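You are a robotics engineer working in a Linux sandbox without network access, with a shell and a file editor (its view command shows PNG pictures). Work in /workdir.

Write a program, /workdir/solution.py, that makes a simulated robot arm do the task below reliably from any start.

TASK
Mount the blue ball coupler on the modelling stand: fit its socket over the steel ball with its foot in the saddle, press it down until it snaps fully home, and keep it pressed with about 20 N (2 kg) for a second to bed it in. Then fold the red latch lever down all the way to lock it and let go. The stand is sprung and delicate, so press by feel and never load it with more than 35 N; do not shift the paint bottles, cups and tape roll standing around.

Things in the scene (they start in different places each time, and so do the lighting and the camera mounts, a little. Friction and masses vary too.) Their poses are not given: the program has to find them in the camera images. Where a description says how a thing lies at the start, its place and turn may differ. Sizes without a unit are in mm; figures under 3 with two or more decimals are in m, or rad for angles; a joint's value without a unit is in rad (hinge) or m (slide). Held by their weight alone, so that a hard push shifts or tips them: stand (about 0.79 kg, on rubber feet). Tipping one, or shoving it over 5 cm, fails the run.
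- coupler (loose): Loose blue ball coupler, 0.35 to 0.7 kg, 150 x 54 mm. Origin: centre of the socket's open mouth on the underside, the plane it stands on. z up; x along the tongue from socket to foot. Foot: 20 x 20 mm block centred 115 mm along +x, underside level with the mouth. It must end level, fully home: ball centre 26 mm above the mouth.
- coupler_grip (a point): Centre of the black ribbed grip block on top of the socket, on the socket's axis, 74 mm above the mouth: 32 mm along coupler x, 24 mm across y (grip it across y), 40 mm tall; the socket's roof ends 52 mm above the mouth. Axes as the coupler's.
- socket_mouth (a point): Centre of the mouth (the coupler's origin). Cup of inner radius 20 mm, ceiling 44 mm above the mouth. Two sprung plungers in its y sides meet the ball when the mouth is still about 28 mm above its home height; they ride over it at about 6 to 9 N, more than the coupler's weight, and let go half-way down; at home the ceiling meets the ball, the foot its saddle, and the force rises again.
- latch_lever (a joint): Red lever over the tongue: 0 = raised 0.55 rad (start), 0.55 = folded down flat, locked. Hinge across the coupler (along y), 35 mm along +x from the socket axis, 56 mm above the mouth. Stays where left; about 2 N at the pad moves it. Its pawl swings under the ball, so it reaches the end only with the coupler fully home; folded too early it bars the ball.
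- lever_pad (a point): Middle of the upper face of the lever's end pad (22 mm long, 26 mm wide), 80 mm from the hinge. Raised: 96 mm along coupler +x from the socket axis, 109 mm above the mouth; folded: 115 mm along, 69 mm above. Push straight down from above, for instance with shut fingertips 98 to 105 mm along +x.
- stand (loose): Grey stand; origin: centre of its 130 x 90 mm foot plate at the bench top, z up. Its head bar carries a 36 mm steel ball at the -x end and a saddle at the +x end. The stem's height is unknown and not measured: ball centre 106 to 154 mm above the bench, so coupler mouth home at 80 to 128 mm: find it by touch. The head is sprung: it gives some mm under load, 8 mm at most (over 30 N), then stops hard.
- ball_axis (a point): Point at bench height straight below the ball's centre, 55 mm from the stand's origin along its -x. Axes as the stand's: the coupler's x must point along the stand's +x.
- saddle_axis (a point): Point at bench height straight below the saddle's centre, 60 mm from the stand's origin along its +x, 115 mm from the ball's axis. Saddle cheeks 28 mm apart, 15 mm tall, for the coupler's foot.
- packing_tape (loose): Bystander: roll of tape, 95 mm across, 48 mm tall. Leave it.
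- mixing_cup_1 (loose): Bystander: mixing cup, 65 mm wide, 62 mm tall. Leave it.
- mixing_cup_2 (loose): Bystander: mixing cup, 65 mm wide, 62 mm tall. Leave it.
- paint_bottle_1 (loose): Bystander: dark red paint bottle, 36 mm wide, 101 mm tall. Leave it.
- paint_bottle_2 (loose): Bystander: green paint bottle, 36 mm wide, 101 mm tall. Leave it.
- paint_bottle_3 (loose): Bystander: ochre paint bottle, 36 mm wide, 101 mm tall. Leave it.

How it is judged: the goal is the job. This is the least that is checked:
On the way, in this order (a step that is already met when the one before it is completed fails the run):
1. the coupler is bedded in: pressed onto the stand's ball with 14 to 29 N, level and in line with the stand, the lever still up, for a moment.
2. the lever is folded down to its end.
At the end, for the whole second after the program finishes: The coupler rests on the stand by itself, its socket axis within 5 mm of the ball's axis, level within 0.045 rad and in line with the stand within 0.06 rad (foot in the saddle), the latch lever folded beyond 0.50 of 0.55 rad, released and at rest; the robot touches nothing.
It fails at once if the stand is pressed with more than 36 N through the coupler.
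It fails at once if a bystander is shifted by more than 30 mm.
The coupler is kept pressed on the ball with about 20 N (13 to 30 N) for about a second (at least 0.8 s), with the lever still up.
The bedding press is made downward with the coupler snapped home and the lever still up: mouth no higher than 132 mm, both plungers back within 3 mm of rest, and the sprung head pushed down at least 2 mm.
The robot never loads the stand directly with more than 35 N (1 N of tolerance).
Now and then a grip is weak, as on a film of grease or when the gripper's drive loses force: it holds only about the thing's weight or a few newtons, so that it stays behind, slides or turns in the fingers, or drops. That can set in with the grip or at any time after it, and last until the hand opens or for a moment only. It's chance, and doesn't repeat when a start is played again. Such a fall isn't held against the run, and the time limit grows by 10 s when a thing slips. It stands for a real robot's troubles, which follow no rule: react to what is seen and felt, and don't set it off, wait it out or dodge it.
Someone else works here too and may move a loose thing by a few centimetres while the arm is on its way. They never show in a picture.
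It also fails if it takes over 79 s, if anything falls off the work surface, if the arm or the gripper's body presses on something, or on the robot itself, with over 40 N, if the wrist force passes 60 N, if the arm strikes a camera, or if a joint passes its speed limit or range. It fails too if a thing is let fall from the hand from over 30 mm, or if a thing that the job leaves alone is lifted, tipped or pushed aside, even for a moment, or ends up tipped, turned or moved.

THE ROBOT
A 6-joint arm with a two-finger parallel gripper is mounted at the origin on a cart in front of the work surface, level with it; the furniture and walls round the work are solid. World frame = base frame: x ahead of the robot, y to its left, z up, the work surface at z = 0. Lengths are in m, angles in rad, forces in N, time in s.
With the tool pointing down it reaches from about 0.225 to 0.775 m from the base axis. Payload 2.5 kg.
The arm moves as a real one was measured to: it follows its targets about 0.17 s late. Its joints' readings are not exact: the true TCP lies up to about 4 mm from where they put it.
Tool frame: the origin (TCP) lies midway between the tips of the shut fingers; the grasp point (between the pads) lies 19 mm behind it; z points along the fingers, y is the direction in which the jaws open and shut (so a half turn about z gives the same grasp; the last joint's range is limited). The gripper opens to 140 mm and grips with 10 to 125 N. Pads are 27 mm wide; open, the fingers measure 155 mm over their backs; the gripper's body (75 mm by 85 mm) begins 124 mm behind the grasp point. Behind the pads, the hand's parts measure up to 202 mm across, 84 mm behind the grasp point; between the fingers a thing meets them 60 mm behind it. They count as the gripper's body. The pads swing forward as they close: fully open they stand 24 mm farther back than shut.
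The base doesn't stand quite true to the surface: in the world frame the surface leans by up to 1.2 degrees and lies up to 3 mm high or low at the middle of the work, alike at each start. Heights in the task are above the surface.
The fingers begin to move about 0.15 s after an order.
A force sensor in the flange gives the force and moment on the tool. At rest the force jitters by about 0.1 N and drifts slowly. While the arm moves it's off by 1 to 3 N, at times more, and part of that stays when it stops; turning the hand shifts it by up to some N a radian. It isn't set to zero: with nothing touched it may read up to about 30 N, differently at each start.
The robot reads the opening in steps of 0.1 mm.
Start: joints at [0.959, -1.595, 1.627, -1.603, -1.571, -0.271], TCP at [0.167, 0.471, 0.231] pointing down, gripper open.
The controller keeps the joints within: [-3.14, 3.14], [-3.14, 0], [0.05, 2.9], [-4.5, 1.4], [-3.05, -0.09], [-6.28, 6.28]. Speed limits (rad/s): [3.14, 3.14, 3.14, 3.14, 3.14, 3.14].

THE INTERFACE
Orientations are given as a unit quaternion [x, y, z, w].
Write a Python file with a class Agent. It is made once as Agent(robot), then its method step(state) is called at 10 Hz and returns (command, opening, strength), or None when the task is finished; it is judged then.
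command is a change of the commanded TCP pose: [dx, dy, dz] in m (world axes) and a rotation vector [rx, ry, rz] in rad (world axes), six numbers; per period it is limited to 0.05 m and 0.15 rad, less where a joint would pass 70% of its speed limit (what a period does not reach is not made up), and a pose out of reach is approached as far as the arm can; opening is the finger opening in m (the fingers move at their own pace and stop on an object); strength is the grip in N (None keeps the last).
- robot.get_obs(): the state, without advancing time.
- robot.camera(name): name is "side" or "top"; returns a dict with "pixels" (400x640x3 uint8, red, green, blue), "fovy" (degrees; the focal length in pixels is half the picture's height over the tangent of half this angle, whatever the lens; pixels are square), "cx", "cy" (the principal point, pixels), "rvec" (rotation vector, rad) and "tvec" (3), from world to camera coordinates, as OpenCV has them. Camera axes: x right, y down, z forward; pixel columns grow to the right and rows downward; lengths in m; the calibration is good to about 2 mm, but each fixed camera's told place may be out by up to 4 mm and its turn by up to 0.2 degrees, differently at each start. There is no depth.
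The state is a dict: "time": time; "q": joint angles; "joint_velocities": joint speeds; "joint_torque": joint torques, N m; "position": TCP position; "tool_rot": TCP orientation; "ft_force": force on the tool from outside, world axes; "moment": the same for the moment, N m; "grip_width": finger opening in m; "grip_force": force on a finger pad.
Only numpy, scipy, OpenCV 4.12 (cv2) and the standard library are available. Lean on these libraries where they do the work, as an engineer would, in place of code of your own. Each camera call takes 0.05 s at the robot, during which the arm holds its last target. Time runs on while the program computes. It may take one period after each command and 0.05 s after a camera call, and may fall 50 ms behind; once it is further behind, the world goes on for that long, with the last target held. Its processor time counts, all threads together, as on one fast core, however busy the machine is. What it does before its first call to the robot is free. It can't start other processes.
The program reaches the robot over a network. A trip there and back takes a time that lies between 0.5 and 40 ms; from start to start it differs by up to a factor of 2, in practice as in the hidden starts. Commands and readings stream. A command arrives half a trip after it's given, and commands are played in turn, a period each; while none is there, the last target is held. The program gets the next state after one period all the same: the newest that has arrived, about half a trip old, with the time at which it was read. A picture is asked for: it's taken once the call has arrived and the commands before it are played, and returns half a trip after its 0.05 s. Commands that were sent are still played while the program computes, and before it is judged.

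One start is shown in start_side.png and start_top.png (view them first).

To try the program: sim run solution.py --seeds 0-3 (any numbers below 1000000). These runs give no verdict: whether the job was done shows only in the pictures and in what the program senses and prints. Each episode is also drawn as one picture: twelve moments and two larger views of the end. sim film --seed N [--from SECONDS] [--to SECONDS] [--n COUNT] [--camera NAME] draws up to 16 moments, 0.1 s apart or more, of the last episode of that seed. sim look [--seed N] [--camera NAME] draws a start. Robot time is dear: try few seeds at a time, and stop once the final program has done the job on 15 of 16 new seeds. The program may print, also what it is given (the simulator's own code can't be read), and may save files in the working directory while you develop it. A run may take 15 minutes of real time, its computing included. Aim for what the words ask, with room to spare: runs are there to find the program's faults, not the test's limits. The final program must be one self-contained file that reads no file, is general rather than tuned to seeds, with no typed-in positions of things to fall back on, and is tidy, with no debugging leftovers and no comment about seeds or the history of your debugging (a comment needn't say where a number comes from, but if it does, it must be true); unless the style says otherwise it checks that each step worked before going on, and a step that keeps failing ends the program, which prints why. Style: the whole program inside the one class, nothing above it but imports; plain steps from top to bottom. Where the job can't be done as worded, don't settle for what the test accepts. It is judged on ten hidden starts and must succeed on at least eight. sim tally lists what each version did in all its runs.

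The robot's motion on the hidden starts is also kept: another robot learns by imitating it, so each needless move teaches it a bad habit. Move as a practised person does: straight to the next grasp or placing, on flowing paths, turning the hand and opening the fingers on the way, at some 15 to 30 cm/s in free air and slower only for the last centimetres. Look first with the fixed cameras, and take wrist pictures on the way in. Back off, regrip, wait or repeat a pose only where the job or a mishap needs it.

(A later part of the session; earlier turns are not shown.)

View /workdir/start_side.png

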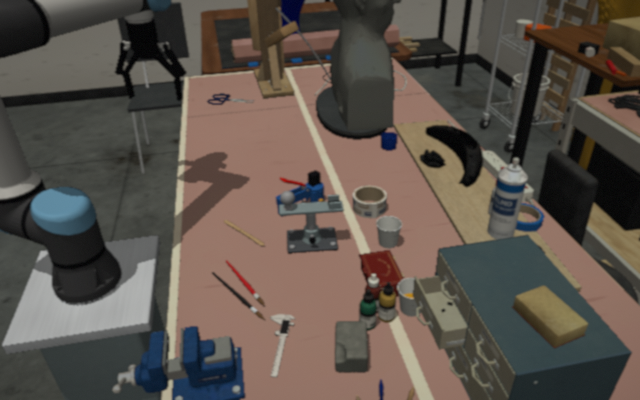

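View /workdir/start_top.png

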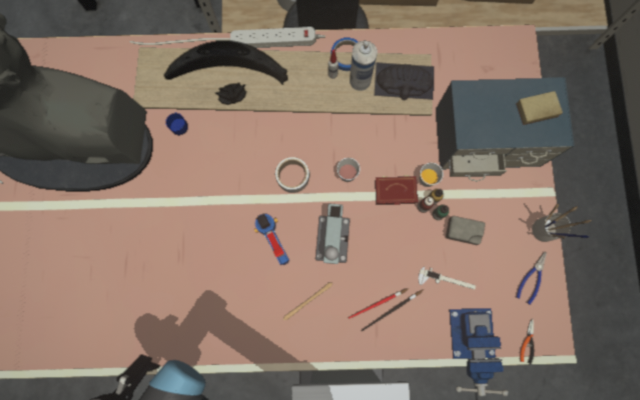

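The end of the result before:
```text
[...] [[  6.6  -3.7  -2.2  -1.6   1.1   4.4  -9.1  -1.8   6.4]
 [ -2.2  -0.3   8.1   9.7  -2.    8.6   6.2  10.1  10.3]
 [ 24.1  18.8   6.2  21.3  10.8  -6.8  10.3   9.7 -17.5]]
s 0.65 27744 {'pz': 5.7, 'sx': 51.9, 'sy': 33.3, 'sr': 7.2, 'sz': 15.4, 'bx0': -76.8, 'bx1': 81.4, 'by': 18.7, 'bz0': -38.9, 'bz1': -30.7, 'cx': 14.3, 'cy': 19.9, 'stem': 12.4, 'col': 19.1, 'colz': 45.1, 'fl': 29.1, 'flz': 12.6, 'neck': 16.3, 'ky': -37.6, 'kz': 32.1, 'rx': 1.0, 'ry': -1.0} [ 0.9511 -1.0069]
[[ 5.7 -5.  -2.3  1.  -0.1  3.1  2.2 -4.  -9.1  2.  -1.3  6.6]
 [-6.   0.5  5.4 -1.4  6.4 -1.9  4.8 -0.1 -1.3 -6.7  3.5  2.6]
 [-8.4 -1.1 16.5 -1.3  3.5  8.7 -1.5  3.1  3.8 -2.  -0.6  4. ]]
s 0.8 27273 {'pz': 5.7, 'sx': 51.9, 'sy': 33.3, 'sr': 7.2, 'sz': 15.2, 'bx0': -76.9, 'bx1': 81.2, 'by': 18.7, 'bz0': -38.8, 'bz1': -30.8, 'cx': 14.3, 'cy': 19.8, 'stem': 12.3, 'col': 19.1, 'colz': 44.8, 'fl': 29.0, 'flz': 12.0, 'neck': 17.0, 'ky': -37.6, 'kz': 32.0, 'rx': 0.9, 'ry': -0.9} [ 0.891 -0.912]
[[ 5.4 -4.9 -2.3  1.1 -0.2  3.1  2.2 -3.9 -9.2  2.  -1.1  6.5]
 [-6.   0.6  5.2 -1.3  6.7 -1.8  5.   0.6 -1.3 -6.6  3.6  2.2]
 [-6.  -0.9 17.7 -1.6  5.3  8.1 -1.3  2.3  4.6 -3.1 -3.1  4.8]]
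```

```bash
cd /workdir; cat > solution.py <<'E'
import cv2
import numpy as np
from scipy.spatial.transform import Rotation as Rot


class Agent:
    DT = 0.1
    BENCH_LEAN = Rot.from_rotvec([0.008, -0.009, 0.0])
    BENCH_ORIGIN = np.array([0.0, 0.0, -0.004])
    WORK_AREA = (0.25, -0.25), (0.75, 0.48)
    GRIP_HEIGHT = 0.060
    SUBPIXELS = 4

    def __init__(self, robot):
        cv2.setNumThreads(1)
        self.robot = robot
        self.camera_shift = {"top": np.zeros(3), "side": np.zeros(3)}
        self.opening, self.strength = 0.14, 100.0
        self.job = self.run()

    def step(self, state):
        to_bench = self.BENCH_LEAN.inv()
        self.state = state
        self.pos = to_bench.apply(state["position"] - self.BENCH_ORIGIN)
        self.rot = to_bench * Rot.from_quat(state["tool_rot"])
        self.force = to_bench.apply(state["ft_force"])
        self.moment = to_bench.apply(state["moment"])
        return next(self.job, None)

    def run(self):
        self.aim_pos, self.aim_rot = self.pos, self.rot
        self.survey()
        print("stand", self.stand, "coupler", self.coupler, self.camera_shift)
        # pick
        x, y, yaw = self.coupler
        grasp = min((self.hand_down(yaw + k * np.pi) for k in (0, 1)), key=lambda r: (r * self.rot.inv()).magnitude())
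        self.opening = 0.07
        yield from self.glide([[x, y, self.pos[2]], [x, y, 0.135]], grasp)
        self.look("side"); self.look("top")
        yield from self.glide([[x, y, self.GRIP_HEIGHT]], grasp, speed=0.15)
        yield from self.wait(2)
        self.opening = 0.0
        yield from self.wait(10)
        self.look("side")
        in_hand = self.aim_rot.inv() * self.yawed(yaw)
        sx, sy, syaw, h = self.stand
        ball = np.array([sx, sy, h]) + self.yawed(syaw).apply([-0.055, 0, 0])
        hover = ball + [0, 0, 0.032 + self.GRIP_HEIGHT]
        yield from self.glide([[x, y, hover[2] + .02], [x, y, hover[2] + .02], hover + [0, 0, .02], hover], self.yawed(syaw) * in_hand.inv())
        yield from self.wait(3)
        views = [self.look("side")]; self.look("top")
        self.stand = self.fit(views, self.stand_model, self.stand, [.001, .001, .015, .001])
        print("stand", self.stand)
        R = self.yawed(syaw)
        mouth = self.pos - [0, 0, self.GRIP_HEIGHT]
        model = lambda p: self.placed(self.coupler_parts(), R * Rot.from_rotvec([0, p[2], 0]), self.pos + R.apply([p[0], 0, p[1]]) + (R * Rot.from_rotvec([0, p[2], 0])).apply([0, 0, -self.GRIP_HEIGHT]))
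        p = self.fit(views, model, [0, 0, 0], [.001, .001, .015], iters=8)
        print("in hand", p)
        yield from self.wait(1)
        zero = self.force
        yield from self.glide([hover - R.apply([p[0], 0, 0.012])], self.aim_rot, speed=.05)
        print("home expected", h - .026 + self.GRIP_HEIGHT)
        held = 0
        for _ in range(120):
            f = self.force - zero
            side = f[:2] * max(0, 1 - 1.0 / (np.linalg.norm(f[:2]) + 1e-9))
            d = np.append(np.clip(0.0002 * side, -.001, .001), -0.00006 * (20 - f[2]))
            yield self.command(self.aim_pos + d, self.aim_rot)
            held = held + 1 if f[2] > 17 else 0
            if held > 12:
                break
        self.look("side")
        yield from self.glide([self.aim_pos + [0, 0, .004]], self.aim_rot, speed=.05)
        self.opening = 0.05
        yield from self.wait(4)
        p0 = self.aim_pos
        top = p0 + R.apply([.1, 0, .075])
        yield from self.glide([p0 + [0, 0, .08], p0 + [0, 0, .08], top], self.aim_rot)
        self.opening = 0
        yield from self.wait(6)
        self.look("side")
        zero = self.force
        for _ in range(80):
            if (self.force - zero)[2] > 7:
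                break
            yield self.command(self.aim_pos - [0, 0, .0015], self.aim_rot)
        self.look("side")
        yield from self.glide([self.aim_pos + [0, 0, .06]], self.aim_rot)
        yield from self.wait(2)
        self.look("side"); self.look("top")

    # ---- motion

    def command(self, pos, rot):
        move = self.BENCH_LEAN.apply(pos - self.aim_pos)
        turn = self.BENCH_LEAN.apply((rot * self.aim_rot.inv()).as_rotvec())
        self.aim_pos, self.aim_rot = np.array(pos, float), rot
        return np.concatenate([move, turn]), self.opening, self.strength

    def wait(self, periods):
        for _ in range(periods):
            yield self.command(self.aim_pos, self.aim_rot)

    def glide(self, points, rot, speed=0.28):
        u = np.linspace(0, 1, 100)[:, None, None]
        curve = np.array([self.aim_pos, *points])[None]
        while curve.shape[1] > 1:
            curve = (1 - u) * curve[:, :-1] + u * curve[:, 1:]
        curve = curve[:, 0]
        along = np.append(0, np.cumsum(np.linalg.norm(np.diff(curve, axis=0), axis=1)))
        start, turn = self.aim_rot, (rot * self.aim_rot.inv()).as_rotvec()
        n = int(np.ceil(max(1.5 * along[-1] / speed, 1.5 * np.linalg.norm(turn) / 1.3, .3) / self.DT))
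        for t in np.arange(1, n + 1) / n:
            s = t * t * (3 - 2 * t)
            pos = np.array([np.interp(s * along[-1], along, c) for c in curve.T])
            yield self.command(pos, Rot.from_rotvec(s * turn) * start)

    @staticmethod
    def yawed(yaw):
        return Rot.from_rotvec([0, 0, yaw])

    def hand_down(self, yaw):
        return self.yawed(yaw) * Rot.from_rotvec([np.pi, 0, 0])

    # ---- vision

    def survey(self):
        top, side = self.look("top"), self.look("side")
        _, guess, h = max(((*self.search([top, side], self.stand_probes(h), *self.WORK_AREA, np.arange(-7, 8) * .1), h)
                           for h in (112, 130, 148)), key=lambda r: r[0])
        by_side = self.fit([side], self.stand_model, [*guess, h / 1000], [.001, .001, .015, .001], iters=8)
        by_top = self.fit([top], lambda p: self.stand_model([*p, by_side[3]]), guess, [.001, .001, .015])
        pose = by_top + [.5, .35, .4] * (by_side[:3] - by_top)
        self.stand = np.append(pose, by_side[3])
        self.camera_shift["top"][:2] = (by_top - pose)[:2]
        self.camera_shift["side"][:2] = (by_side[:3] - pose)[:2]
        _, guess = self.search([top, side], self.coupler_probes(), *self.WORK_AREA, np.arange(-18, 18) * np.pi / 18)
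        self.coupler = self.fit([top], self.coupler_model, guess, [.001, .001, .015])

    def look(self, name):
        shot = self.robot.camera(name)
        focal = shot["pixels"].shape[0] / 2 / np.tan(np.radians(shot["fovy"]) / 2)
        lens = np.array([[focal, 0, shot["cx"]], [0, focal, shot["cy"]], [0, 0, 1]])
        turn = Rot.from_rotvec(shot["rvec"])
        place = np.column_stack([(turn * self.BENCH_LEAN).as_matrix(), turn.apply(self.BENCH_ORIGIN) + shot["tvec"]])
        view = {"name": name, "matrix": lens @ place, "rgb": shot["pixels"]}
        (x0, y0), (x1, y1) = self.WORK_AREA
        uv = self.project(view, np.mgrid[x0:x1:12j, y0:y1:12j, 0:0:1j].reshape(3, -1).T).astype(int).clip(0, [639, 399])
        bench = np.median(view["rgb"][uv[:, 1], uv[:, 0]], axis=0).astype("f4")
        r, g, b = (c.astype("f4") / level for c, level in zip(cv2.split(view["rgb"]), bench))
        light = (r + g + b) / 3

        def ramp(x, low, high):
            return np.clip((x - low) / (high - low), 0, 1)

        blue = ramp(np.minimum(b - r, b - 1.8 * g + 0.8 * r), 0.04, 0.16)
        red = ramp(r - g, 0.12, 0.4)
        view.update(blue=blue, red=red, grey=ramp((b - r) / (b + r + 0.05), 0.02, 0.09) * (1 - blue),
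                    dark=ramp(light, 0.7, 0.4) * (1 - blue) * (1 - red),
                    spot=ramp(light - cv2.blur(light, (7, 7)), 0.05, 0.3))
        return view

    def project(self, view, points):
        h = (points + self.camera_shift[view["name"]]) @ view["matrix"][:, :3].T + view["matrix"][:, 3]
        return h[..., :2] / h[..., 2:]

    def search(self, views, probes, low, high, yaws, cell=0.004):
        size = np.ceil((np.array(high) - low) / cell).astype(int)
        rim = int(0.14 / cell)
        maps = {}
        for colour, _, (_, _, z) in probes:
            if (colour, z) not in maps:
                maps[colour, z] = 0
                for view in views:
                    corner = np.append(np.array(low) - rim * cell, z / 1000) + self.camera_shift[view["name"]]
                    plane = np.column_stack([[cell, 0, 0, 0], [0, cell, 0, 0], [*corner, 1]])
                    maps[colour, z] += cv2.warpPerspective(view[colour], view["matrix"] @ plane, tuple(size + 2 * rim),
                                                           flags=cv2.INTER_LINEAR | cv2.WARP_INVERSE_MAP)
        found = []
        for yaw in yaws:
            c, s = np.cos(yaw) / cell / 1000, np.sin(yaw) / cell / 1000
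            total = np.zeros(size[::-1], "f4")
            for colour, weight, (x, y, z) in probes:
                i, j = rim + round(c * x - s * y), rim + round(s * x + c * y)
                total += weight * maps[colour, z][j:j + size[1], i:i + size[0]]
            _, score, _, at = cv2.minMaxLoc(total)
            found.append((score, low[0] + cell * at[0], low[1] + cell * at[1], yaw))
        score, *pose = max(found)
        return score / len(views) / sum(max(p[1], 0) for p in probes), np.array(pose)

    def draw(self, view, parts, corner, canvas, colours):
        for k, part in enumerate(parts):
            uv = ((self.project(view, part) - corner + 0.5) * self.SUBPIXELS - 0.5).round().astype("i4")
            cv2.fillConvexPoly(canvas, cv2.convexHull(uv.reshape(-1, 2)), colours[2 * k + 1])
            if len(uv) == 2:
                cv2.fillConvexPoly(canvas, uv[1], colours[2 * k + 2])
        return canvas

    def fit(self, views, model, guess, steps, iters=6):
        pose, sub = np.array(guess, float), self.SUBPIXELS
        for _ in range(iters):
            parts = model(pose)
            nudged = [(model(pose + d), model(pose - d)) for d in np.diag(steps)]
            normal, pull = 100 * np.eye(len(pose)), np.zeros(len(pose))
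            for view in views:
                uv = self.project(view, np.vstack([part.reshape(-1, 3) for part in parts])).astype(int)
                low, high = np.maximum(uv.min(0) - 7, 0), uv.max(0) + 8
                seen = view["rgb"][low[1]:high[1], low[0]:high[0]].astype("f4")
                faces = 2 * len(parts) + 1
                labels = np.zeros((seen.shape[0] * sub, seen.shape[1] * sub), "u1")
                labels = self.draw(view, parts, low, labels, range(faces))[sub // 2::sub, sub // 2::sub]
                outside = (cv2.dilate(labels, np.ones((5, 5), "u1")) == 0).astype("f4") + 1e-4
                ground = cv2.GaussianBlur(seen * outside[..., None], (0, 0), 2) / cv2.GaussianBlur(outside, (0, 0), 2)[..., None]
                ground = cv2.resize(ground.astype("u1"), None, fx=sub, fy=sub, interpolation=cv2.INTER_NEAREST)

                def face_means(image):
                    sums = [np.bincount(labels.ravel(), c.ravel(), faces) for c in cv2.split(image)]
                    return (sums / (np.bincount(labels.ravel(), minlength=faces) + 1e-3)).T

                def render(shape):
                    image = self.draw(view, shape, low, ground.copy(), colours.clip(0, 255).tolist())
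                    for _ in range(2):
                        image = cv2.resize(image, None, fx=0.5, fy=0.5, interpolation=cv2.INTER_AREA)
                    return cv2.GaussianBlur(image.astype("f4"), (0, 0), 0.8)

                colours = face_means(seen)
                colours += face_means(seen - render(parts))
                error = seen - render(parts)
                slope = np.stack([(render(a) - render(b)).ravel() / 2 for a, b in nudged])
                trust = np.repeat(1 / (1 + cv2.blur((error ** 2).sum(2), (3, 3)).ravel() / 25 ** 2), 3)
                normal += (slope * trust) @ slope.T
                pull += (slope * trust) @ error.ravel()
            change = np.clip(1.3 * np.linalg.solve(normal, pull), -3, 3)
            pose += change * steps
            if np.abs(change).max() < 0.15:
                break
        return pose

    @staticmethod
    def box(x0, x1, half_width, z0, z1, y=0):
        return np.array([[[x0, y - half_width, z], [x1, y - half_width, z], [x1, y + half_width, z], [x0, y + half_width, z]]
                         for z in (z0, z1)]) / 1000

    @staticmethod
    def drum(x, y, radius, z0, z1):
        rim = radius * np.exp(2j * np.pi * np.arange(16) / 16)
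        return np.array([np.column_stack([x + rim.real, y + rim.imag, np.full(16, z)]) for z in (z0, z1)]) / 1000

    @staticmethod
    def sphere(x, y, z, radius):
        k = np.arange(120) + 0.5
        up = 1 - k / 60
        rim = np.sqrt(1 - up ** 2) * np.exp(2.39996j * k)
        return (np.column_stack([rim.real, rim.imag, up]) * radius + [x, y, z])[None] / 1000

    @staticmethod
    def placed(parts, rot, origin):
        matrix = rot.as_matrix().T
        return [part @ matrix + origin for part in parts]

    def stand_model(self, pose):
        x, y, yaw, h = *pose[:3], pose[3] * 1000
        box, drum = self.box, self.drum
        parts = [box(-65, 65, 45, 1, 6), *(drum(i, j, 7, 8, 15) for i in (-52, 52) for j in (-33, 33)),
                 drum(0, 0, 29, 6, 12), drum(0, 0, 19, 12, 45), drum(0, 0, 12.3, 45, h - 39), self.sphere(0, -38, 32, 9),
                 box(-77, 81, 18.7, h - 39, h - 31), box(45.7, 74.3, 3, h - 31, h - 11, 17),
                 box(45.7, 74.3, 14, h - 31, h - 26), box(45.7, 74.3, 3, h - 31, h - 11, -17),
                 drum(-55, 0, 16, h - 31, h - 14), self.sphere(-55, 0, h, 18)]
        return self.placed(parts, self.yawed(yaw), [x, y, 0])

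    def coupler_parts(self, fold=0.0):
        box = self.box
        lever = self.placed([box(8, 69, 8.4, 6.5, 10.8), box(69, 91, 13, 8, 13)], Rot.from_rotvec([0, fold - 0.55, 0]), [0.035, 0, 0.056])
        return [box(105, 125, 10, 0, 34), self.sphere(0, 31, 14, 6), self.sphere(0, -31, 14, 6), box(24, 124, 14.7, 34, 56),
                self.drum(0, 0, 27, 0, 52), box(-16, 16, 12, 52, 91), *lever]

    def coupler_model(self, pose):
        return self.placed(self.coupler_parts(), self.yawed(pose[2]), [pose[0], pose[1], 0])

    @staticmethod
    def coupler_probes():
        return ([("red", 1.5, (x, 0, z)) for x, z in ((44, 71), (61, 81), (78, 92), (92, 100), (104, 108))]
                + [("dark", 1, (x, 0, 84)) for x in (-8, 8)]
                + [("blue", 1, (21 * np.cos(a), 21 * np.sin(a), z)) for a in np.arange(6) * np.pi / 3 for z in (20, 45)]
                + [("blue", 1, (x, 0, 45)) for x in (50, 75, 100, 118)] + [("blue", 1, (115, 0, 20))])

    @staticmethod
    def stand_probes(h):
        return ([("spot", 2, (x, y, 12)) for x in (-52, 52) for y in (-33, 33)]
                + [("dark", 0.5, (x, y, 8)) for x in (-35, 0, 35) for y in (-38, 38)]
                + [("grey", 0.5, (x, y, 8)) for x in (-58, -20, 20, 58) for y in (-38, 38)]
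                + [("grey", -0.3, (x, y, 8)) for x in (-50, 0, 50) for y in (-54, 54)]
                + [("grey", 0.5, (x, y, h - 33)) for x in (-68, -30, 0, 30, 76) for y in (-13, 13)]
                + [("dark", -0.5, (x, 0, h - 33)) for x in (-30, 0, 30)]
                + [("grey", 0.5, (x - 55, y, h)) for x, y in ((12, 0), (-12, 0), (0, 12), (0, -12))]
                + [("dark", 1, (60, 0, h - 26))])
E
cat > logtail.py <<'E'

import pickle, os, time
np.set_printoptions(precision=4, suppress=True, linewidth=200)
Base = Agent
class Tap:
    def __init__(s, r, a): s.r, s.a = r, a
    def get_obs(s): return s.r.get_obs()
    def camera(s, n):
        c = s.r.camera(n); s.a.shots.append((n, s.a.state["time"], c, s.a.pos, s.a.rot.as_quat())); return c
class Agent(Base):
    def __init__(s, r):
        s.shots, s.log = [], []
        Base.__init__(s, Tap(r, s))
        s.fn = "/workdir/logs/%03d.pk" % len(os.listdir("/workdir/logs"))
        s.dump()
    def dump(s):
        with open(s.fn, "wb") as f: pickle.dump((s.log, s.shots, s.camera_shift), f)
    def step(s, st):
        t = time.process_time()
        out = Base.step(s, st)
        g = s.job; names = []
        while g is not None and getattr(g, "gi_frame", None): names.append(g.gi_code.co_name); g = g.gi_yieldfrom
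        s.log.append(dict(t=st["time"], pos=s.pos, aim=s.aim_pos, rot=s.rot.as_quat(), f=s.force, m=s.moment, w=st["grip_width"], gf=st["grip_force"], q=st["q"], ph="/".join(names[1:]), cpu=time.process_time() - t))
        if out is None or len(s.log) % 10 == 0: s.dump()
        if out is None: print("log", s.fn)
        return out
E
cat > go.sh <<'E'
cat solution.py logtail.py > dev.py; sim run dev.py --seeds $1
E
cat > show.py <<'E'
import pickle,sys,numpy as np
np.set_printoptions(precision=2,suppress=True,linewidth=200,formatter={'float':lambda x:'%7.2f'%x})
L,S,_=pickle.load(open('logs/%03d.pk'%int(sys.argv[1]),'rb'))
a,b=(map(float,sys.argv[2:4]) if len(sys.argv)>2 else (0,99))
for l in L:
    if a<=l['t']<=b: print('%5.2f'%l['t'],l['pos']*1000,'%6.1f'%(l['aim'][2]*1000),l['f']-L[0]['f'],(l['m']-L[0]['m'])*10,'%5.1f %3.0f %.2f'%(l['w']*1000,l['gf'],l['cpu']),l['ph'])
E
mkdir -p logs; sh go.sh 0; python3 show.py 0; ls pics
```

```text
seed 0: ran (23.88 s, 0.12 s of it while the program computed)
  peaks (forces smoothed over 0.04 s; joint_speed as a share of its limit): {'wrist_N': 13.91, 'joint_speed': 0.28}
  printed:
    stand [ 0.6455  0.0111 -0.3939  0.132 ] coupler [0.4655 0.2737 1.2881] {'top': array([0.0026, 0.0006, 0.    ]), 'side': array([-0.0026, -0.0011,  0.    ])}
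    stand [ 0.6454  0.0109 -0.3981  0.1318]
    in hand [ 0.0062 -0.0024  0.0104]
    home expected 0.16599494147099164
    log /workdir/logs/000.pk
seed 0 drawn, picture: /workdir/pics/film_13_0.png
1 run
 0.00 [ 169.21  473.12  229.91]  229.9 [   0.00    0.00    0.00] [   0.00    0.00    0.00] 140.0   0 0.95 glide
 0.38 [ 169.29  473.07  229.91]  229.9 [  -0.22    0.14    0.35] [   0.13    0.18   -0.01] 140.0   0 0.00 glide
 0.47 [ 170.22  472.45  229.92]  229.8 [  -0.39    0.04   -1.20] [   0.25    0.55   -0.06] 136.0   0 0.00 glide
 0.57 [ 173.46  470.26  229.90]  229.7 [  -1.25    1.37   -1.76] [   0.83    0.70   -0.09] 111.4   0 0.00 glide
 0.68 [ 179.78  466.06  229.87]  229.4 [  -1.95    1.10   -0.27] [   0.67    0.81   -0.06]  86.5   0 0.00 glide
 0.78 [ 189.19  459.81  229.77]  228.8 [  -2.26    1.00    0.19] [   0.49    1.01   -0.03]  70.1   0 0.00 glide
 0.88 [ 201.42  451.68  229.55]  228.0 [  -1.17    0.80   -0.38] [   0.61    0.94    0.03]  70.0   0 0.00 glide
 0.97 [ 216.15  441.91  229.21]  226.8 [  -1.57    0.65   -0.49] [   0.60    0.66   -0.08]  70.0   0 0.00 glide
 1.07 [ 233.00  430.72  228.61]  225.1 [  -1.41    1.13    0.01] [   0.28    0.65   -0.03]  70.0   0 0.00 glide
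 1.18 [ 251.59  418.34  227.67]  222.8 [  -0.64   -0.20   -0.15] [   0.21    0.61   -0.09]  70.0   0 0.00 glide
 1.27 [ 271.55  405.00  226.31]  219.7 [  -1.30    0.32    0.45] [   0.11    0.51    0.02]  70.0   0 0.00 glide
 1.38 [ 292.51  391.00  224.45]  215.8 [  -0.87    1.43   -1.42] [  -0.04    0.43    0.01]  70.0   0 0.00 glide
 1.48 [ 314.07  376.55  221.96]  211.0 [  -1.09    0.65   -0.11] [   0.11    0.47    0.00]  70.0   0 0.00 glide
 1.57 [ 335.86  361.92  218.71]  204.9 [  -1.14    0.88    0.12] [   0.13    0.35    0.11]  70.0   0 0.00 glide
 1.68 [ 357.46  347.38  214.62]  197.6 [  -1.26    0.05    0.06] [   0.04    0.34   -0.01]  70.0   0 0.00 glide
 1.77 [ 378.45  333.22  209.48]  188.7 [  -0.88    1.42   -0.13] [  -0.12   -0.05   -0.14]  70.0   0 0.00 glide
 1.88 [ 398.39  319.75  203.15]  178.2 [  -0.37    0.42   -0.07] [  -0.18   -0.21   -0.09]  70.0   0 0.00 glide
 1.98 [ 416.72  307.32  195.43]  166.3 [  -0.23   -0.31    0.25] [  -0.09   -0.20   -0.02]  70.0   0 0.00 glide
 2.08 [ 432.82  296.36  186.20]  154.3 [  -0.57   -0.08   -0.08] [  -0.59   -0.07   -0.12]  70.0   0 0.00 glide
 2.17 [ 445.94  287.37  175.50]  144.1 [  -1.05    0.19    0.12] [  -0.43   -0.48   -0.16]  70.0   0 0.00 glide
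 2.27 [ 455.42  280.83  163.98]  137.4 [  -0.48    0.68    0.49] [  -0.58   -0.06   -0.08]  70.0   0 0.00 glide
 2.38 [ 461.14  276.80  152.93]  135.0 [  -1.17   -0.39   -0.48] [  -0.57   -0.16   -0.09]  70.0   0 0.00 glide
 2.48 [ 463.88  274.82  144.07]  131.8 [  -0.63    0.14   -0.74] [  -0.18    0.02    0.07]  70.0   0 0.24 glide
 2.73 [ 465.42  273.75  135.46]  123.3 [  -0.52    0.31   -0.22] [  -0.17    0.21   -0.08]  70.0   0 0.00 glide
 2.83 [ 465.58  273.76  133.60]  111.3 [  -0.34    0.27    0.86] [  -0.01    0.37   -0.03]  70.0   0 0.00 glide
 2.93 [ 465.69  273.78  128.53]   97.5 [   0.17    0.69    0.82] [   0.02    0.25   -0.05]  70.0   0 0.00 glide
 3.03 [ 465.75  273.80  119.64]   83.7 [   0.23   -0.23    0.85] [  -0.14    0.00    0.00]  70.0   0 0.00 glide
 3.13 [ 465.77  273.81  107.86]   71.7 [  -0.79   -0.23    0.04] [  -0.30    0.44   -0.00]  70.0   0 0.00 glide
 3.23 [ 465.76  273.78   94.77]   63.2 [  -0.14   -0.36   -0.33] [   0.03    0.30    0.03]  70.0   0 0.00 glide
 3.33 [ 465.68  273.76   82.02]   60.0 [  -0.36    0.11   -0.48] [   0.19    0.25    0.03]  70.0   0 0.00 glide
 3.43 [ 465.55  273.71   71.36]   60.0 [  -0.98    0.22   -0.35] [   0.09    0.25    0.16]  70.0   0 0.00 wait
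 3.53 [ 465.44  273.68   64.48]   60.0 [  -0.38    1.05   -0.96] [   0.20    0.51   -0.07]  70.0   0 0.00 wait
 3.63 [ 465.44  273.68   61.40]   60.0 [  -1.02   -0.22   -1.24] [  -0.15    0.27   -0.05]  70.0   0 0.00 wait
 3.73 [ 465.48  273.70   60.42]   60.0 [  -0.53    0.29   -0.63] [   0.04    0.26   -0.06]  70.0   0 0.00 wait
 3.83 [ 465.51  273.71   60.12]   60.0 [  -0.79   -0.17   -0.21] [  -0.08    0.31    0.06]  66.0   0 0.00 wait
 3.93 [ 465.52  273.71   60.03]   60.0 [  -0.83    0.07   -0.84] [   0.03    0.29    0.07]  41.4   0 0.00 wait
 4.03 [ 465.51  273.73   60.08]   60.0 [  -1.31   -0.64    3.22] [  -0.64    1.90    1.22]  20.7  98 0.00 wait
 4.13 [ 465.54  273.74   60.15]   60.0 [  -2.06   -0.40    3.10] [  -0.96    4.59    1.17]  20.7  98 0.00 wait
 4.23 [ 465.54  273.74   60.15]   60.0 [  -2.07   -0.11    2.60] [  -1.00    4.51    1.13]  20.7  98 0.00 wait
 4.33 [ 465.55  273.74   60.15]   60.0 [  -2.33   -0.03    2.81] [  -0.81    4.42    1.10]  20.7  98 0.00 wait
 4.43 [ 465.55  273.74   60.15]   60.0 [  -2.36    0.22    2.80] [  -1.08    4.54    1.29]  20.7  98 0.00 wait
 4.53 [ 465.55  273.74   60.15]   60.0 [  -2.42    0.17    2.32] [  -0.96    4.37    1.15]  20.7  98 0.00 wait
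 4.63 [ 465.54  273.74   60.15]   62.4 [  -2.16    0.26    2.81] [  -1.12    4.53    1.14]  20.7  98 0.09 glide
 4.82 [ 465.52  273.74   60.18]   69.5 [  -1.12    0.64   -0.24] [   0.91    0.81    1.63]  20.7  98 0.00 glide
 4.92 [ 465.16  273.66   60.93]   80.6 [  -0.20    0.93   -5.78] [  -1.22    0.90    0.11]  20.7  98 0.00 glide
 5.02 [ 464.99  273.49   64.74]   95.5 [  -0.53   -0.09   -6.74] [  -1.74    0.96   -0.14]  20.7  98 0.00 glide
 5.12 [ 465.06  273.48   72.57]  113.5 [  -1.20    0.05   -6.93] [  -1.76    0.92    0.07]  20.7  98 0.00 glide
 5.22 [ 465.18  273.47   84.24]  134.3 [   0.85   -0.71   -5.93] [  -1.56    0.79    0.13]  20.7  98 0.00 glide
 5.32 [ 465.44  273.30   99.45]  157.1 [   0.49    0.03   -8.08] [  -1.52    0.90    0.03]  20.7  98 0.00 glide
 5.42 [ 465.95  272.70  117.77]  181.0 [  -0.24    0.57   -7.60] [  -1.39    1.29    0.15]  20.7  98 0.00 glide
 5.52 [ 467.02  271.08  138.64]  203.0 [  -0.15   -1.01   -4.75] [  -0.83    1.26    0.11]  20.7  98 0.00 glide
 5.62 [ 469.30  267.18  161.27]  219.0 [   0.15    1.01   -5.32] [   0.22    2.09    0.13]  20.7  98 0.00 glide
 5.72 [ 473.89  258.99  183.87]  228.5 [   2.03   -0.50   -4.37] [   0.89    2.27    0.12]  20.7  98 0.00 glide
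 5.82 [ 481.51  245.04  203.46]  233.8 [   1.98   -0.53   -3.98] [   0.44    2.17    0.28]  20.7  98 0.00 glide
 5.92 [ 491.73  226.02  217.83]  236.5 [   3.28   -1.79   -3.91] [  -0.91    1.74    0.13]  20.7  98 0.00 glide
 6.02 [ 503.49  203.98  227.08]  237.7 [   2.54   -1.03   -4.12] [  -1.28    1.73    0.02]  20.7  98 0.00 glide
 6.12 [ 515.88  180.71  232.46]  237.7 [   3.11   -2.19   -5.04] [  -2.00    1.21   -0.05]  20.7  98 0.00 glide
 6.22 [ 528.31  157.36  235.41]  236.9 [   3.44   -5.13   -4.48] [  -2.33    0.83   -0.00]  20.7  98 0.00 glide
 6.32 [ 540.37  134.66  236.61]  235.6 [   2.78   -4.58   -4.13] [  -2.11    1.23   -0.10]  20.7  98 0.00 glide
 6.42 [ 551.77  113.16  236.67]  233.8 [   2.28   -3.93   -6.05] [  -2.65    1.25   -0.09]  20.7  98 0.00 glide
 6.52 [ 562.30   93.32  235.93]  231.6 [   3.00   -5.90   -6.03] [  -2.63    0.90   -0.15]  20.7  98 0.00 glide
 6.62 [ 571.64   75.59  234.56]  229.1 [   3.84   -4.65   -5.12] [  -2.83    1.06    0.04]  20.7  98 0.00 glide
 6.72 [ 579.65   60.39  232.71]  226.1 [   4.52   -6.59   -4.65] [  -3.04    1.11    0.02]  20.7  98 0.00 glide
 6.82 [ 586.06   48.17  230.43]  224.0 [   4.53   -6.71   -5.75] [  -3.40    1.02    0.05]  20.7  98 0.00 glide
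 6.92 [ 590.59   39.50  227.83]  224.0 [   3.40   -6.64   -4.49] [  -3.48    0.71   -0.03]  20.7  98 0.00 wait
 7.02 [ 592.97   34.84  225.29]  224.0 [   3.91   -6.77   -5.85] [  -3.08    1.35    0.08]  20.7  98 0.00 wait
 7.12 [ 593.89   33.06  223.97]  224.0 [   3.70   -5.86   -5.08] [  -1.95    1.66    0.14]  20.7  98 0.00 wait
 7.22 [ 594.21   32.51  223.57]  224.0 [   3.69   -5.62   -5.20] [  -1.81    1.45    0.16]  20.7  98 0.28 wait
 7.47 [ 594.36   32.29  223.41]  222.7 [   4.23   -5.85   -5.54] [  -1.46    1.55    0.08]  20.7  98 0.00 glide
 7.58 [ 594.35   32.28  223.38]  219.8 [   4.23   -5.76   -5.16] [  -1.61    1.60    0.00]  20.7  98 0.00 glide
 7.67 [ 594.10   32.44  222.81]  216.2 [   4.19   -5.78   -4.99] [  -1.49    1.16    0.00]  20.7  98 0.00 glide
 7.78 [ 593.24   32.75  220.99]  213.2 [   4.56   -5.58   -5.16] [  -1.47    1.22    0.07]  20.7  98 0.00 glide
 7.88 [ 591.94   33.29  218.23]  212.0 [   4.68   -5.82   -4.91] [  -1.65    1.31    0.04]  20.7  98 0.00 glide
 7.97 [ 590.47   33.90  215.20]  210.8 [   3.68   -6.78   -5.31] [  -1.82    1.80   -0.08]  20.7  98 0.00 
 8.07 [ 589.40   34.34  212.95]  209.6 [   4.72   -5.64   -5.10] [  -1.44    1.68    0.04]  20.7  98 0.00 
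 8.18 [ 588.90   34.55  211.38]  208.5 [   4.27   -6.00   -4.90] [  -1.64    1.64    0.05]  20.7  98 0.00 
 8.28 [ 588.73   34.61  210.09]  207.3 [   4.22   -6.33   -4.79] [  -1.68    1.62    0.09]  20.7  98 0.00 
 8.38 [ 588.68   34.62  208.88]  206.1 [   3.97   -6.85   -5.13] [  -1.85    1.58    0.11]  20.7  98 0.00 
 8.47 [ 588.66   34.62  207.70]  205.0 [   3.98   -6.71   -4.30] [  -1.75    1.69   -0.13]  20.7  98 0.00 
 8.57 [ 588.66   34.63  206.53]  203.9 [   4.03   -6.59   -4.96] [  -1.72    1.52    0.01]  20.7  98 0.00 
 8.68 [ 588.65   34.62  205.38]  202.7 [   3.85   -6.70   -5.12] [  -1.71    1.62    0.17]  20.7  98 0.00 
 8.78 [ 588.65   34.62  204.22]  201.5 [   4.96   -6.52   -5.11] [  -1.80    1.63   -0.12]  20.7  98 0.00 
 8.88 [ 588.65   34.62  203.06]  200.3 [   3.95   -6.51   -5.40] [  -1.54    1.61    0.05]  20.7  98 0.00 
 8.97 [ 588.65   34.63  201.89]  199.2 [   4.02   -7.29   -4.68] [  -1.86    1.68   -0.07]  20.7  98 0.00 
 9.07 [ 588.65   34.63  200.70]  198.0 [   3.56   -7.04   -4.71] [  -1.99    1.81   -0.10]  20.7  98 0.00 
 9.18 [ 588.64   34.56  199.54]  196.9 [   3.72   -6.63   -4.54] [  -1.74    1.59   -0.08]  20.7  98 0.00 
 9.28 [ 588.62   34.49  198.38]  195.8 [   3.79   -6.24   -3.98] [  -1.75    1.66   -0.02]  20.7  98 0.00 
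 9.38 [ 588.60   34.48  197.23]  194.6 [   4.46   -6.23   -4.66] [  -1.63    1.36    0.01]  20.7  98 0.00 
 9.47 [ 588.66   34.56  196.17]  193.5 [   4.59   -5.84   -3.63] [   1.36    0.59   -0.02]  20.7  98 0.00 
 9.57 [ 588.77   34.70  195.18]  192.5 [   4.59   -4.88   -2.59] [   5.46   -0.96    0.04]  20.7  98 0.00 
 9.68 [ 588.89   34.86  194.22]  191.6 [   4.61   -4.71   -0.90] [   9.33   -2.37    0.16]  20.7  98 0.00 
 9.78 [ 589.00   35.02  193.28]  190.7 [   4.77   -3.81    0.47] [  11.91   -2.81    0.17]  20.7  98 0.00 
 9.88 [ 589.04   34.97  192.42]  190.0 [   4.72   -4.15    1.64] [   8.75   -1.74    0.14]  20.7  98 0.00 
 9.97 [ 589.08   34.91  191.60]  189.3 [   3.89   -5.44    3.00] [   5.09    0.10    0.14]  20.7  99 0.00 
10.07 [ 589.12   34.87  190.85]  188.6 [   3.48   -5.96    3.77] [   1.07    1.46    0.09]  20.7  99 0.00 
10.18 [ 589.18   34.85  190.15]  188.0 [   4.54   -6.14    3.71] [  -0.21    0.66    0.02]  20.7  99 0.00 
10.28 [ 589.21   34.85  189.44]  187.3 [   4.67   -6.86    2.89] [  -0.82   -0.68    0.02]  20.7  99 0.00 
10.38 [ 589.21   34.86  188.76]  186.6 [   4.80   -6.44    2.55] [  -0.79   -0.93    0.05]  20.7  99 0.00 
10.47 [ 589.19   34.86  188.06]  185.8 [   4.90   -6.15    1.97] [  -0.41   -0.82    0.02]  20.7  99 0.00 
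10.57 [ 589.16   34.85  187.30]  185.1 [   4.13   -6.09    2.06] [  -0.28   -0.31   -0.09]  20.7  99 0.00 
10.68 [ 589.13   34.87  186.52]  184.3 [   4.68   -6.09    1.47] [  -0.34   -0.70    0.04]  20.7  98 0.00 
10.78 [ 589.09   34.88  185.72]  183.5 [   4.45   -5.95    0.63] [  -0.11   -0.55    0.15]  20.7  98 0.00 
10.88 [ 589.07   34.88  184.93]  182.6 [   4.42   -5.78    0.20] [   0.16   -0.38    0.10]  20.7  98 0.00 
10.97 [ 589.04   34.89  184.08]  181.7 [   4.59   -6.29   -0.54] [   0.23   -0.29    0.07]  20.7  98 0.00 
11.07 [ 589.00   34.90  183.19]  180.8 [   4.03   -5.71   -1.42] [   0.21    0.13   -0.07]  20.7  98 0.00 
11.18 [ 588.96   34.91  182.26]  179.8 [   3.66   -6.15   -2.24] [   0.17    0.14    0.17]  20.7  98 0.00 
11.28 [ 588.92   34.93  181.29]  178.7 [   3.27   -6.01   -2.69] [   0.51    0.50    0.22]  20.7  98 0.00 
11.38 [ 588.88   34.93  180.26]  177.7 [   3.63   -6.41   -3.49] [   0.40    0.46    0.10]  20.7  98 0.00 
11.47 [ 588.84   34.95  179.20]  176.5 [   4.10   -5.85   -4.64] [   0.59    0.52    0.10]  20.7  98 0.00 
11.57 [ 588.79   34.96  178.09]  175.4 [   4.13   -5.70   -4.14] [   0.77    0.68    0.03]  20.7  98 0.00 
11.68 [ 588.75   34.98  176.93]  174.3 [   3.89   -6.31   -4.44] [   0.83    1.02    0.16]  20.7  98 0.00 
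11.78 [ 588.71   34.99  175.73]  173.1 [   4.67   -5.80   -5.34] [   1.02    0.62    0.07]  20.7  98 0.00 
11.88 [ 588.67   34.99  174.55]  171.8 [   4.38   -6.02   -6.51] [   0.97    0.77   -0.00]  20.7  98 0.00 
11.97 [ 588.63   35.01  173.33]  170.5 [   4.88   -6.18   -6.98] [   1.11    0.88    0.01]  20.7  98 0.00 
12.07 [ 588.59   35.01  172.07]  169.2 [   4.56   -5.37   -7.36] [   1.12    1.01    0.02]  20.7  98 0.00 
12.18 [ 588.56   35.03  170.77]  167.9 [   4.41   -5.90   -8.13] [   1.28    1.09    0.05]  20.7  98 0.00 
12.28 [ 588.56   35.13  169.44]  166.5 [   4.19   -4.12   -7.77] [   6.16   -0.01    0.15]  20.7  98 0.00 
12.38 [ 588.59   35.22  168.14]  165.3 [   3.86   -4.22   -6.94] [   4.05    0.74    0.25]  20.7  98 0.00 
12.47 [ 588.73   35.39  167.02]  164.2 [   3.50   -2.81   -3.43] [   9.57    0.17    0.62]  20.7  98 0.00 
12.57 [ 588.78   35.45  165.97]  163.3 [   2.78   -3.39   -0.83] [   6.23    3.39    0.52]  20.7  98 0.00 
12.68 [ 588.78   35.58  165.02]  162.5 [   1.56   -4.20    1.66] [   3.84    6.72    0.06]  20.7  99 0.00 
12.78 [ 588.75   35.74  164.23]  161.9 [   1.11   -4.60    4.27] [   0.95    8.08    0.16]  20.7  99 0.00 
12.88 [ 588.65   35.87  163.58]  161.4 [   1.37   -5.40    6.66] [  -1.59    7.49   -0.08]  20.7  99 0.00 
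12.97 [ 588.49   35.97  163.07]  161.0 [   2.56   -6.48    8.10] [  -3.89    4.74   -0.12]  20.7 100 0.00 
13.07 [ 588.31   36.02  162.67]  160.7 [   3.83   -6.78    8.96] [  -4.68    1.36    0.06]  20.7 100 0.00 
13.18 [ 588.20   36.03  162.36]  160.4 [   3.99   -6.72   10.20] [  -4.66   -0.59    0.10]  20.7 100 0.00 
13.28 [ 588.16   36.01  162.09]  160.2 [   3.99   -7.00   10.73] [  -4.58   -0.67    0.15]  20.7 100 0.00 
13.38 [ 588.15   36.01  161.85]  160.1 [   3.81   -6.87   11.93] [  -4.40    0.15    0.13]  20.7 100 0.00 
13.47 [ 588.15   35.99  161.65]  160.0 [   2.88   -6.94   12.61] [  -4.11    0.74   -0.05]  20.7 100 0.00 
13.57 [ 588.16   35.96  161.50]  159.9 [   3.06   -6.88   12.99] [  -4.24    1.31   -0.02]  20.7 100 0.00 
13.68 [ 588.13   35.93  161.40]  159.8 [   3.05   -6.44   13.55] [  -3.62    0.92    0.25]  20.7 100 0.00 
13.78 [ 588.09   35.90  161.32]  159.8 [   3.32   -6.35   13.74] [  -2.75    0.10    0.17]  20.7 100 0.00 
13.88 [ 588.06   35.88  161.27]  159.8 [   3.51   -6.07   14.12] [  -2.06   -0.80    0.19]  20.7 100 0.00 
13.97 [ 588.05   35.87  161.23]  159.7 [   3.28   -6.06   14.35] [  -1.71   -1.02    0.37]  20.7 100 0.00 
14.07 [ 588.04   35.87  161.20]  159.7 [   3.76   -5.98   14.04] [  -1.61   -0.99    0.16]  20.7 100 0.00 
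14.18 [ 588.05   35.86  161.19]  159.7 [   3.47   -5.74   14.15] [  -1.63   -1.26    0.13]  20.7 100 0.00 
14.28 [ 588.04   35.87  161.17]  159.7 [   3.65   -5.98   14.38] [  -1.73   -1.02    0.33]  20.7 100 0.00 
14.38 [ 588.04   35.87  161.16]  159.7 [   3.43   -5.87   14.55] [  -1.65   -1.07    0.29]  20.7 100 0.00 
14.47 [ 588.05   35.86  161.15]  159.7 [   3.61   -6.02   14.43] [  -1.64   -0.96    0.14]  20.7 100 0.00 
14.57 [ 588.04   35.87  161.15]  159.7 [   3.64   -5.97   14.63] [  -1.73   -0.92    0.07]  20.7 100 0.00 
14.68 [ 588.04   35.86  161.15]  160.7 [   3.57   -5.99   14.22] [  -1.62   -0.83    0.12]  20.7 100 0.04 glide
14.86 [ 588.04   35.87  161.18]  162.7 [   3.47   -6.12   14.10] [  -1.61   -1.35    0.15]  20.7 100 0.00 glide
14.96 [ 587.99   35.87  161.57]  163.7 [   4.06   -5.75   12.29] [  -1.96   -2.82    0.36]  20.7 100 0.00 glide
15.06 [ 587.95   35.86  162.55]  163.7 [   5.41   -5.94    8.41] [  -2.69   -7.21    0.57]  20.7 100 0.00 wait
15.16 [ 587.91   35.86  163.55]  163.7 [   6.32   -6.70    4.72] [  -3.61  -11.48    0.53]  20.7  99 0.00 wait
15.26 [ 587.81   35.92  163.99]  163.7 [   6.49   -2.99    1.20] [   4.37   -6.12    0.07]  24.8   1 0.00 wait
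15.36 [ 587.18   35.95  163.65]  163.7 [   4.09   -7.00   -0.12] [  -2.72    0.08    0.08]  48.4   0 0.00 wait
15.46 [ 587.15   35.95  163.68]  169.2 [   4.21   -6.69    0.23] [  -2.62    0.08    0.06]  50.1   0 0.00 glide
15.56 [ 587.07   35.97  163.81]  184.1 [   3.78   -7.37   -0.43] [  -2.75    0.18   -0.03]  50.1   0 0.00 glide
15.66 [ 587.00   35.98  166.38]  205.5 [   5.34   -6.59   -2.33] [  -2.47   -0.19   -0.02]  50.1   0 0.00 glide
15.76 [ 587.07   35.95  174.95]  229.5 [   5.05   -5.97   -2.06] [  -2.31    0.25   -0.09]  50.1   0 0.00 glide
15.86 [ 587.88   35.69  190.60]  239.7 [   3.59   -5.53   -1.73] [  -1.90    0.93    0.18]  50.1   0 0.00 glide
15.96 [ 592.11   34.09  211.00]  240.4 [   2.78   -5.39   -0.29] [  -1.66    2.18   -0.04]  50.1   0 0.00 glide
16.06 [ 604.84   29.01  228.35]  239.7 [   3.60   -6.13    0.82] [  -1.95    1.67    0.13]  50.1   0 0.00 glide
16.16 [ 624.03   21.02  236.99]  239.0 [   3.60   -6.11    0.41] [  -2.33    0.41    0.12]  50.1   0 0.00 glide
16.26 [ 644.23   12.49  239.44]  238.7 [   4.11   -6.79   -0.29] [  -2.76   -0.40    0.09]  50.1   0 0.00 glide
16.36 [ 661.28    5.25  239.43]  238.7 [   5.06   -7.32   -0.47] [  -2.94   -1.16   -0.05]  50.1   0 0.00 wait
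16.46 [ 672.24    0.56  238.86]  238.7 [   4.74   -7.14    0.23] [  -3.09   -1.25    0.02]  50.1   0 0.00 wait
16.56 [ 677.12   -1.51  238.64]  238.7 [   4.09   -6.51   -0.49] [  -2.63   -0.60    0.04]  46.0   0 0.00 wait
16.66 [ 678.75   -2.16  238.59]  238.7 [   3.57   -5.93   -0.28] [  -2.56   -0.05    0.11]  21.4   0 0.00 wait
16.76 [ 679.28   -2.35  238.67]  238.7 [   3.28   -5.55   -0.50] [  -2.38    0.23    0.17]   0.4   0 0.00 wait
16.86 [ 679.42   -2.40  238.69]  238.7 [   3.52   -5.94   -0.50] [  -2.34    0.12    0.08]   0.0   0 0.00 wait
16.96 [ 679.47   -2.42  238.70]  237.2 [   3.41   -5.97   -0.61] [  -2.43    0.33    0.03]   0.0   0 0.03 
17.14 [ 679.49   -2.42  238.67]  235.7 [   3.63   -5.66   -0.27] [  -2.37    0.24    0.05]   0.0   0 0.00 
17.24 [ 679.51   -2.43  238.05]  234.2 [   3.69   -6.18   -0.26] [  -2.51    0.22   -0.03]   0.0   0 0.00 
17.34 [ 679.50   -2.42  236.82]  232.7 [   3.89   -6.59   -0.44] [  -2.75    0.14    0.04]   0.0   0 0.00 
17.44 [ 679.49   -2.42  235.40]  231.2 [   3.64   -7.24   -0.44] [  -2.76    0.10   -0.01]   0.0   0 0.00 
17.54 [ 679.49   -2.41  233.93]  229.7 [   3.74   -7.04   -0.24] [  -2.76    0.23    0.04]   0.0   0 0.00 
17.64 [ 679.49   -2.41  232.44]  228.2 [   3.81   -6.82   -0.89] [  -2.91    0.30   -0.01]   0.0   0 0.00 
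17.74 [ 679.49   -2.42  230.94]  226.7 [   2.84   -6.36   -0.05] [  -2.28    0.40    0.15]   0.0   0 0.00 
17.84 [ 679.49   -2.42  229.44]  225.2 [   3.58   -5.60    0.09] [  -2.27    0.37    0.27]   0.0   0 0.00 
17.94 [ 679.49   -2.42  227.94]  223.7 [   4.01   -6.19    0.30] [  -2.38    0.05   -0.01]   0.0   0 0.00 
18.04 [ 679.49   -2.42  226.44]  222.2 [   4.55   -6.23    0.62] [  -2.46   -0.26    0.10]   0.0   0 0.00 
18.14 [ 679.49   -2.42  224.94]  220.7 [   4.15   -6.41    0.77] [  -2.38   -0.11   -0.14]   0.0   0 0.00 
18.24 [ 679.49   -2.43  223.44]  219.2 [   3.47   -6.92   -0.34] [  -2.56    0.20   -0.15]   0.0   0 0.00 
18.34 [ 679.49   -2.43  221.94]  217.7 [   4.14   -7.31    0.03] [  -2.77   -0.10    0.04]   0.0   0 0.00 
18.44 [ 679.49   -2.43  220.44]  216.2 [   4.04   -6.73    0.45] [  -2.78    0.03   -0.16]   0.0   0 0.00 
18.54 [ 679.62   -2.45  219.14]  214.7 [   4.85   -6.68    3.40] [  -3.04   -2.59    0.03]   0.0   1 0.00 
18.64 [ 679.87   -2.55  217.91]  213.2 [   5.59   -7.12    4.29] [  -5.14   -7.63    0.09]   0.0   2 0.00 
18.74 [ 680.11   -2.68  216.65]  211.7 [   6.55   -7.67    5.04] [  -6.40  -10.02    0.07]  -0.0   2 0.00 
18.84 [ 680.01   -2.65  215.09]  210.2 [   6.01   -7.11    3.50] [  -5.76   -8.96   -0.02]  -0.0   2 0.00 
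18.94 [ 679.89   -2.59  213.50]  208.7 [   7.00   -7.54    3.54] [  -4.90   -7.66   -0.11]  -0.0   2 0.00 
19.04 [ 679.64   -2.48  211.75]  207.2 [   4.48   -7.14    1.90] [  -3.05   -1.42   -0.24]  -0.0   1 0.00 
19.14 [ 679.64   -2.48  210.22]  205.7 [   4.31   -6.83    2.11] [  -3.08   -1.59   -0.01]  -0.0   1 0.00 
19.24 [ 679.65   -2.48  208.72]  204.2 [   3.97   -5.93    2.41] [  -3.19   -1.50    0.02]  -0.0   1 0.00 
19.34 [ 679.65   -2.48  207.22]  202.7 [   4.03   -6.50    1.55] [  -3.32   -1.43    0.05]  -0.0   1 0.00 
19.44 [ 679.65   -2.48  205.72]  201.2 [   4.25   -6.38    1.79] [  -3.13   -1.50    0.04]  -0.0   1 0.00 
19.54 [ 679.65   -2.48  204.22]  199.7 [   4.85   -6.58    2.58] [  -2.94   -1.90   -0.08]  -0.0   1 0.00 
19.64 [ 679.66   -2.49  202.72]  198.2 [   4.69   -5.50    2.84] [  -2.83   -1.95    0.13]  -0.0   1 0.00 
19.74 [ 679.67   -2.49  201.23]  196.7 [   4.28   -6.46    2.83] [  -3.31   -2.00   -0.02]  -0.0   1 0.00 
19.84 [ 679.67   -2.49  199.74]  195.2 [   4.59   -6.37    2.19] [  -3.32   -2.13   -0.01]  -0.0   1 0.00 
19.94 [ 679.67   -2.49  198.23]  193.7 [   4.48   -6.40    2.51] [  -3.36   -2.16   -0.03]  -0.0   1 0.00 
20.04 [ 679.68   -2.49  196.73]  192.2 [   4.39   -6.18    2.93] [  -3.26   -2.54    0.26]  -0.0   1 0.00 
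20.14 [ 679.69   -2.50  195.24]  190.7 [   4.55   -6.60    2.60] [  -3.37   -2.39    0.12]  -0.0   1 0.00 
20.24 [ 679.69   -2.51  193.74]  189.2 [   4.55   -6.62    2.45] [  -3.58   -2.84   -0.06]  -0.0   1 0.00 
20.34 [ 679.71   -2.51  192.26]  187.7 [   5.05   -7.23    2.48] [  -3.61   -2.96    0.06]  -0.0   1 0.00 
20.44 [ 679.71   -2.51  190.76]  186.2 [   5.50   -6.69    2.34] [  -3.98   -3.26    0.05]  -0.0   1 0.00 
20.54 [ 679.71   -2.51  189.25]  184.7 [   5.46   -7.04    2.61] [  -3.78   -3.33   -0.07]  -0.0   1 0.00 
20.64 [ 679.72   -2.52  187.76]  183.2 [   5.76   -7.40    1.92] [  -3.72   -3.49    0.08]  -0.0   1 0.00 
20.74 [ 679.73   -2.52  186.26]  181.7 [   4.90   -6.75    2.05] [  -3.89   -3.70   -0.03]  -0.0   1 0.00 
20.84 [ 679.74   -2.53  184.76]  180.2 [   5.19   -7.15    2.68] [  -4.01   -3.64    0.24]  -0.0   1 0.00 
20.94 [ 679.74   -2.53  183.27]  178.7 [   4.67   -7.14    2.03] [  -3.80   -3.66    0.01]  -0.0   1 0.00 
21.04 [ 679.74   -2.53  181.76]  177.2 [   4.71   -6.88    2.45] [  -4.04   -3.84   -0.14]  -0.0   1 0.00 
21.14 [ 679.75   -2.53  180.27]  175.7 [   4.89   -6.54    2.73] [  -4.13   -4.07    0.08]  -0.0   1 0.00 
21.24 [ 679.76   -2.53  178.77]  174.2 [   5.17   -6.91    2.91] [  -4.04   -4.16    0.12]  -0.0   1 0.00 
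21.34 [ 679.76   -2.53  177.27]  172.7 [   5.02   -6.63    2.79] [  -4.05   -4.21    0.04]  -0.0   1 0.00 
21.44 [ 679.77   -2.53  175.78]  171.2 [   5.03   -6.08    2.73] [  -3.87   -4.44    0.12]  -0.0   1 0.00 
21.54 [ 679.77   -2.53  174.27]  169.7 [   5.03   -6.41    2.23] [  -3.77   -4.51   -0.03]  -0.0   1 0.00 
21.64 [ 679.90   -2.52  173.00]  168.2 [   5.12   -5.88    5.12] [  -2.92   -4.12    0.02]   0.0   3 0.00 
21.74 [ 680.06   -2.52  171.88]  177.6 [   4.57   -5.96    9.01] [  -2.19   -2.92    0.09]   0.0   5 0.04 glide
21.92 [ 680.19   -2.52  170.51]  198.2 [   4.10   -5.81   12.97] [  -1.76   -1.64    0.10]   0.0   6 0.00 glide
22.02 [ 679.79   -2.47  173.81]  218.8 [   5.23   -6.34   -0.49] [  -2.89   -2.75   -0.07]   0.0   0 0.00 glide
22.12 [ 679.43   -2.44  185.08]  228.2 [   4.61   -6.76   -1.66] [  -2.49    0.15    0.03]   0.0   0 0.00 glide
22.22 [ 679.80   -2.50  202.76]  228.2 [   4.09   -6.38    0.08] [  -2.44    0.01    0.14]   0.0   0 0.00 wait
22.32 [ 679.95   -2.52  217.67]  228.2 [   4.48   -5.55    1.16] [  -2.56    0.02   -0.03]   0.0   0 0.00 wait
22.42 [ 679.81   -2.49  224.94]  228.2 [   3.93   -6.04   -0.01] [  -2.29    0.06   -0.01]   0.0   0 0.43 
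film_13_0.png
look_1.png
look_2.png
side.png
top.png
z1.png
z2.png
```

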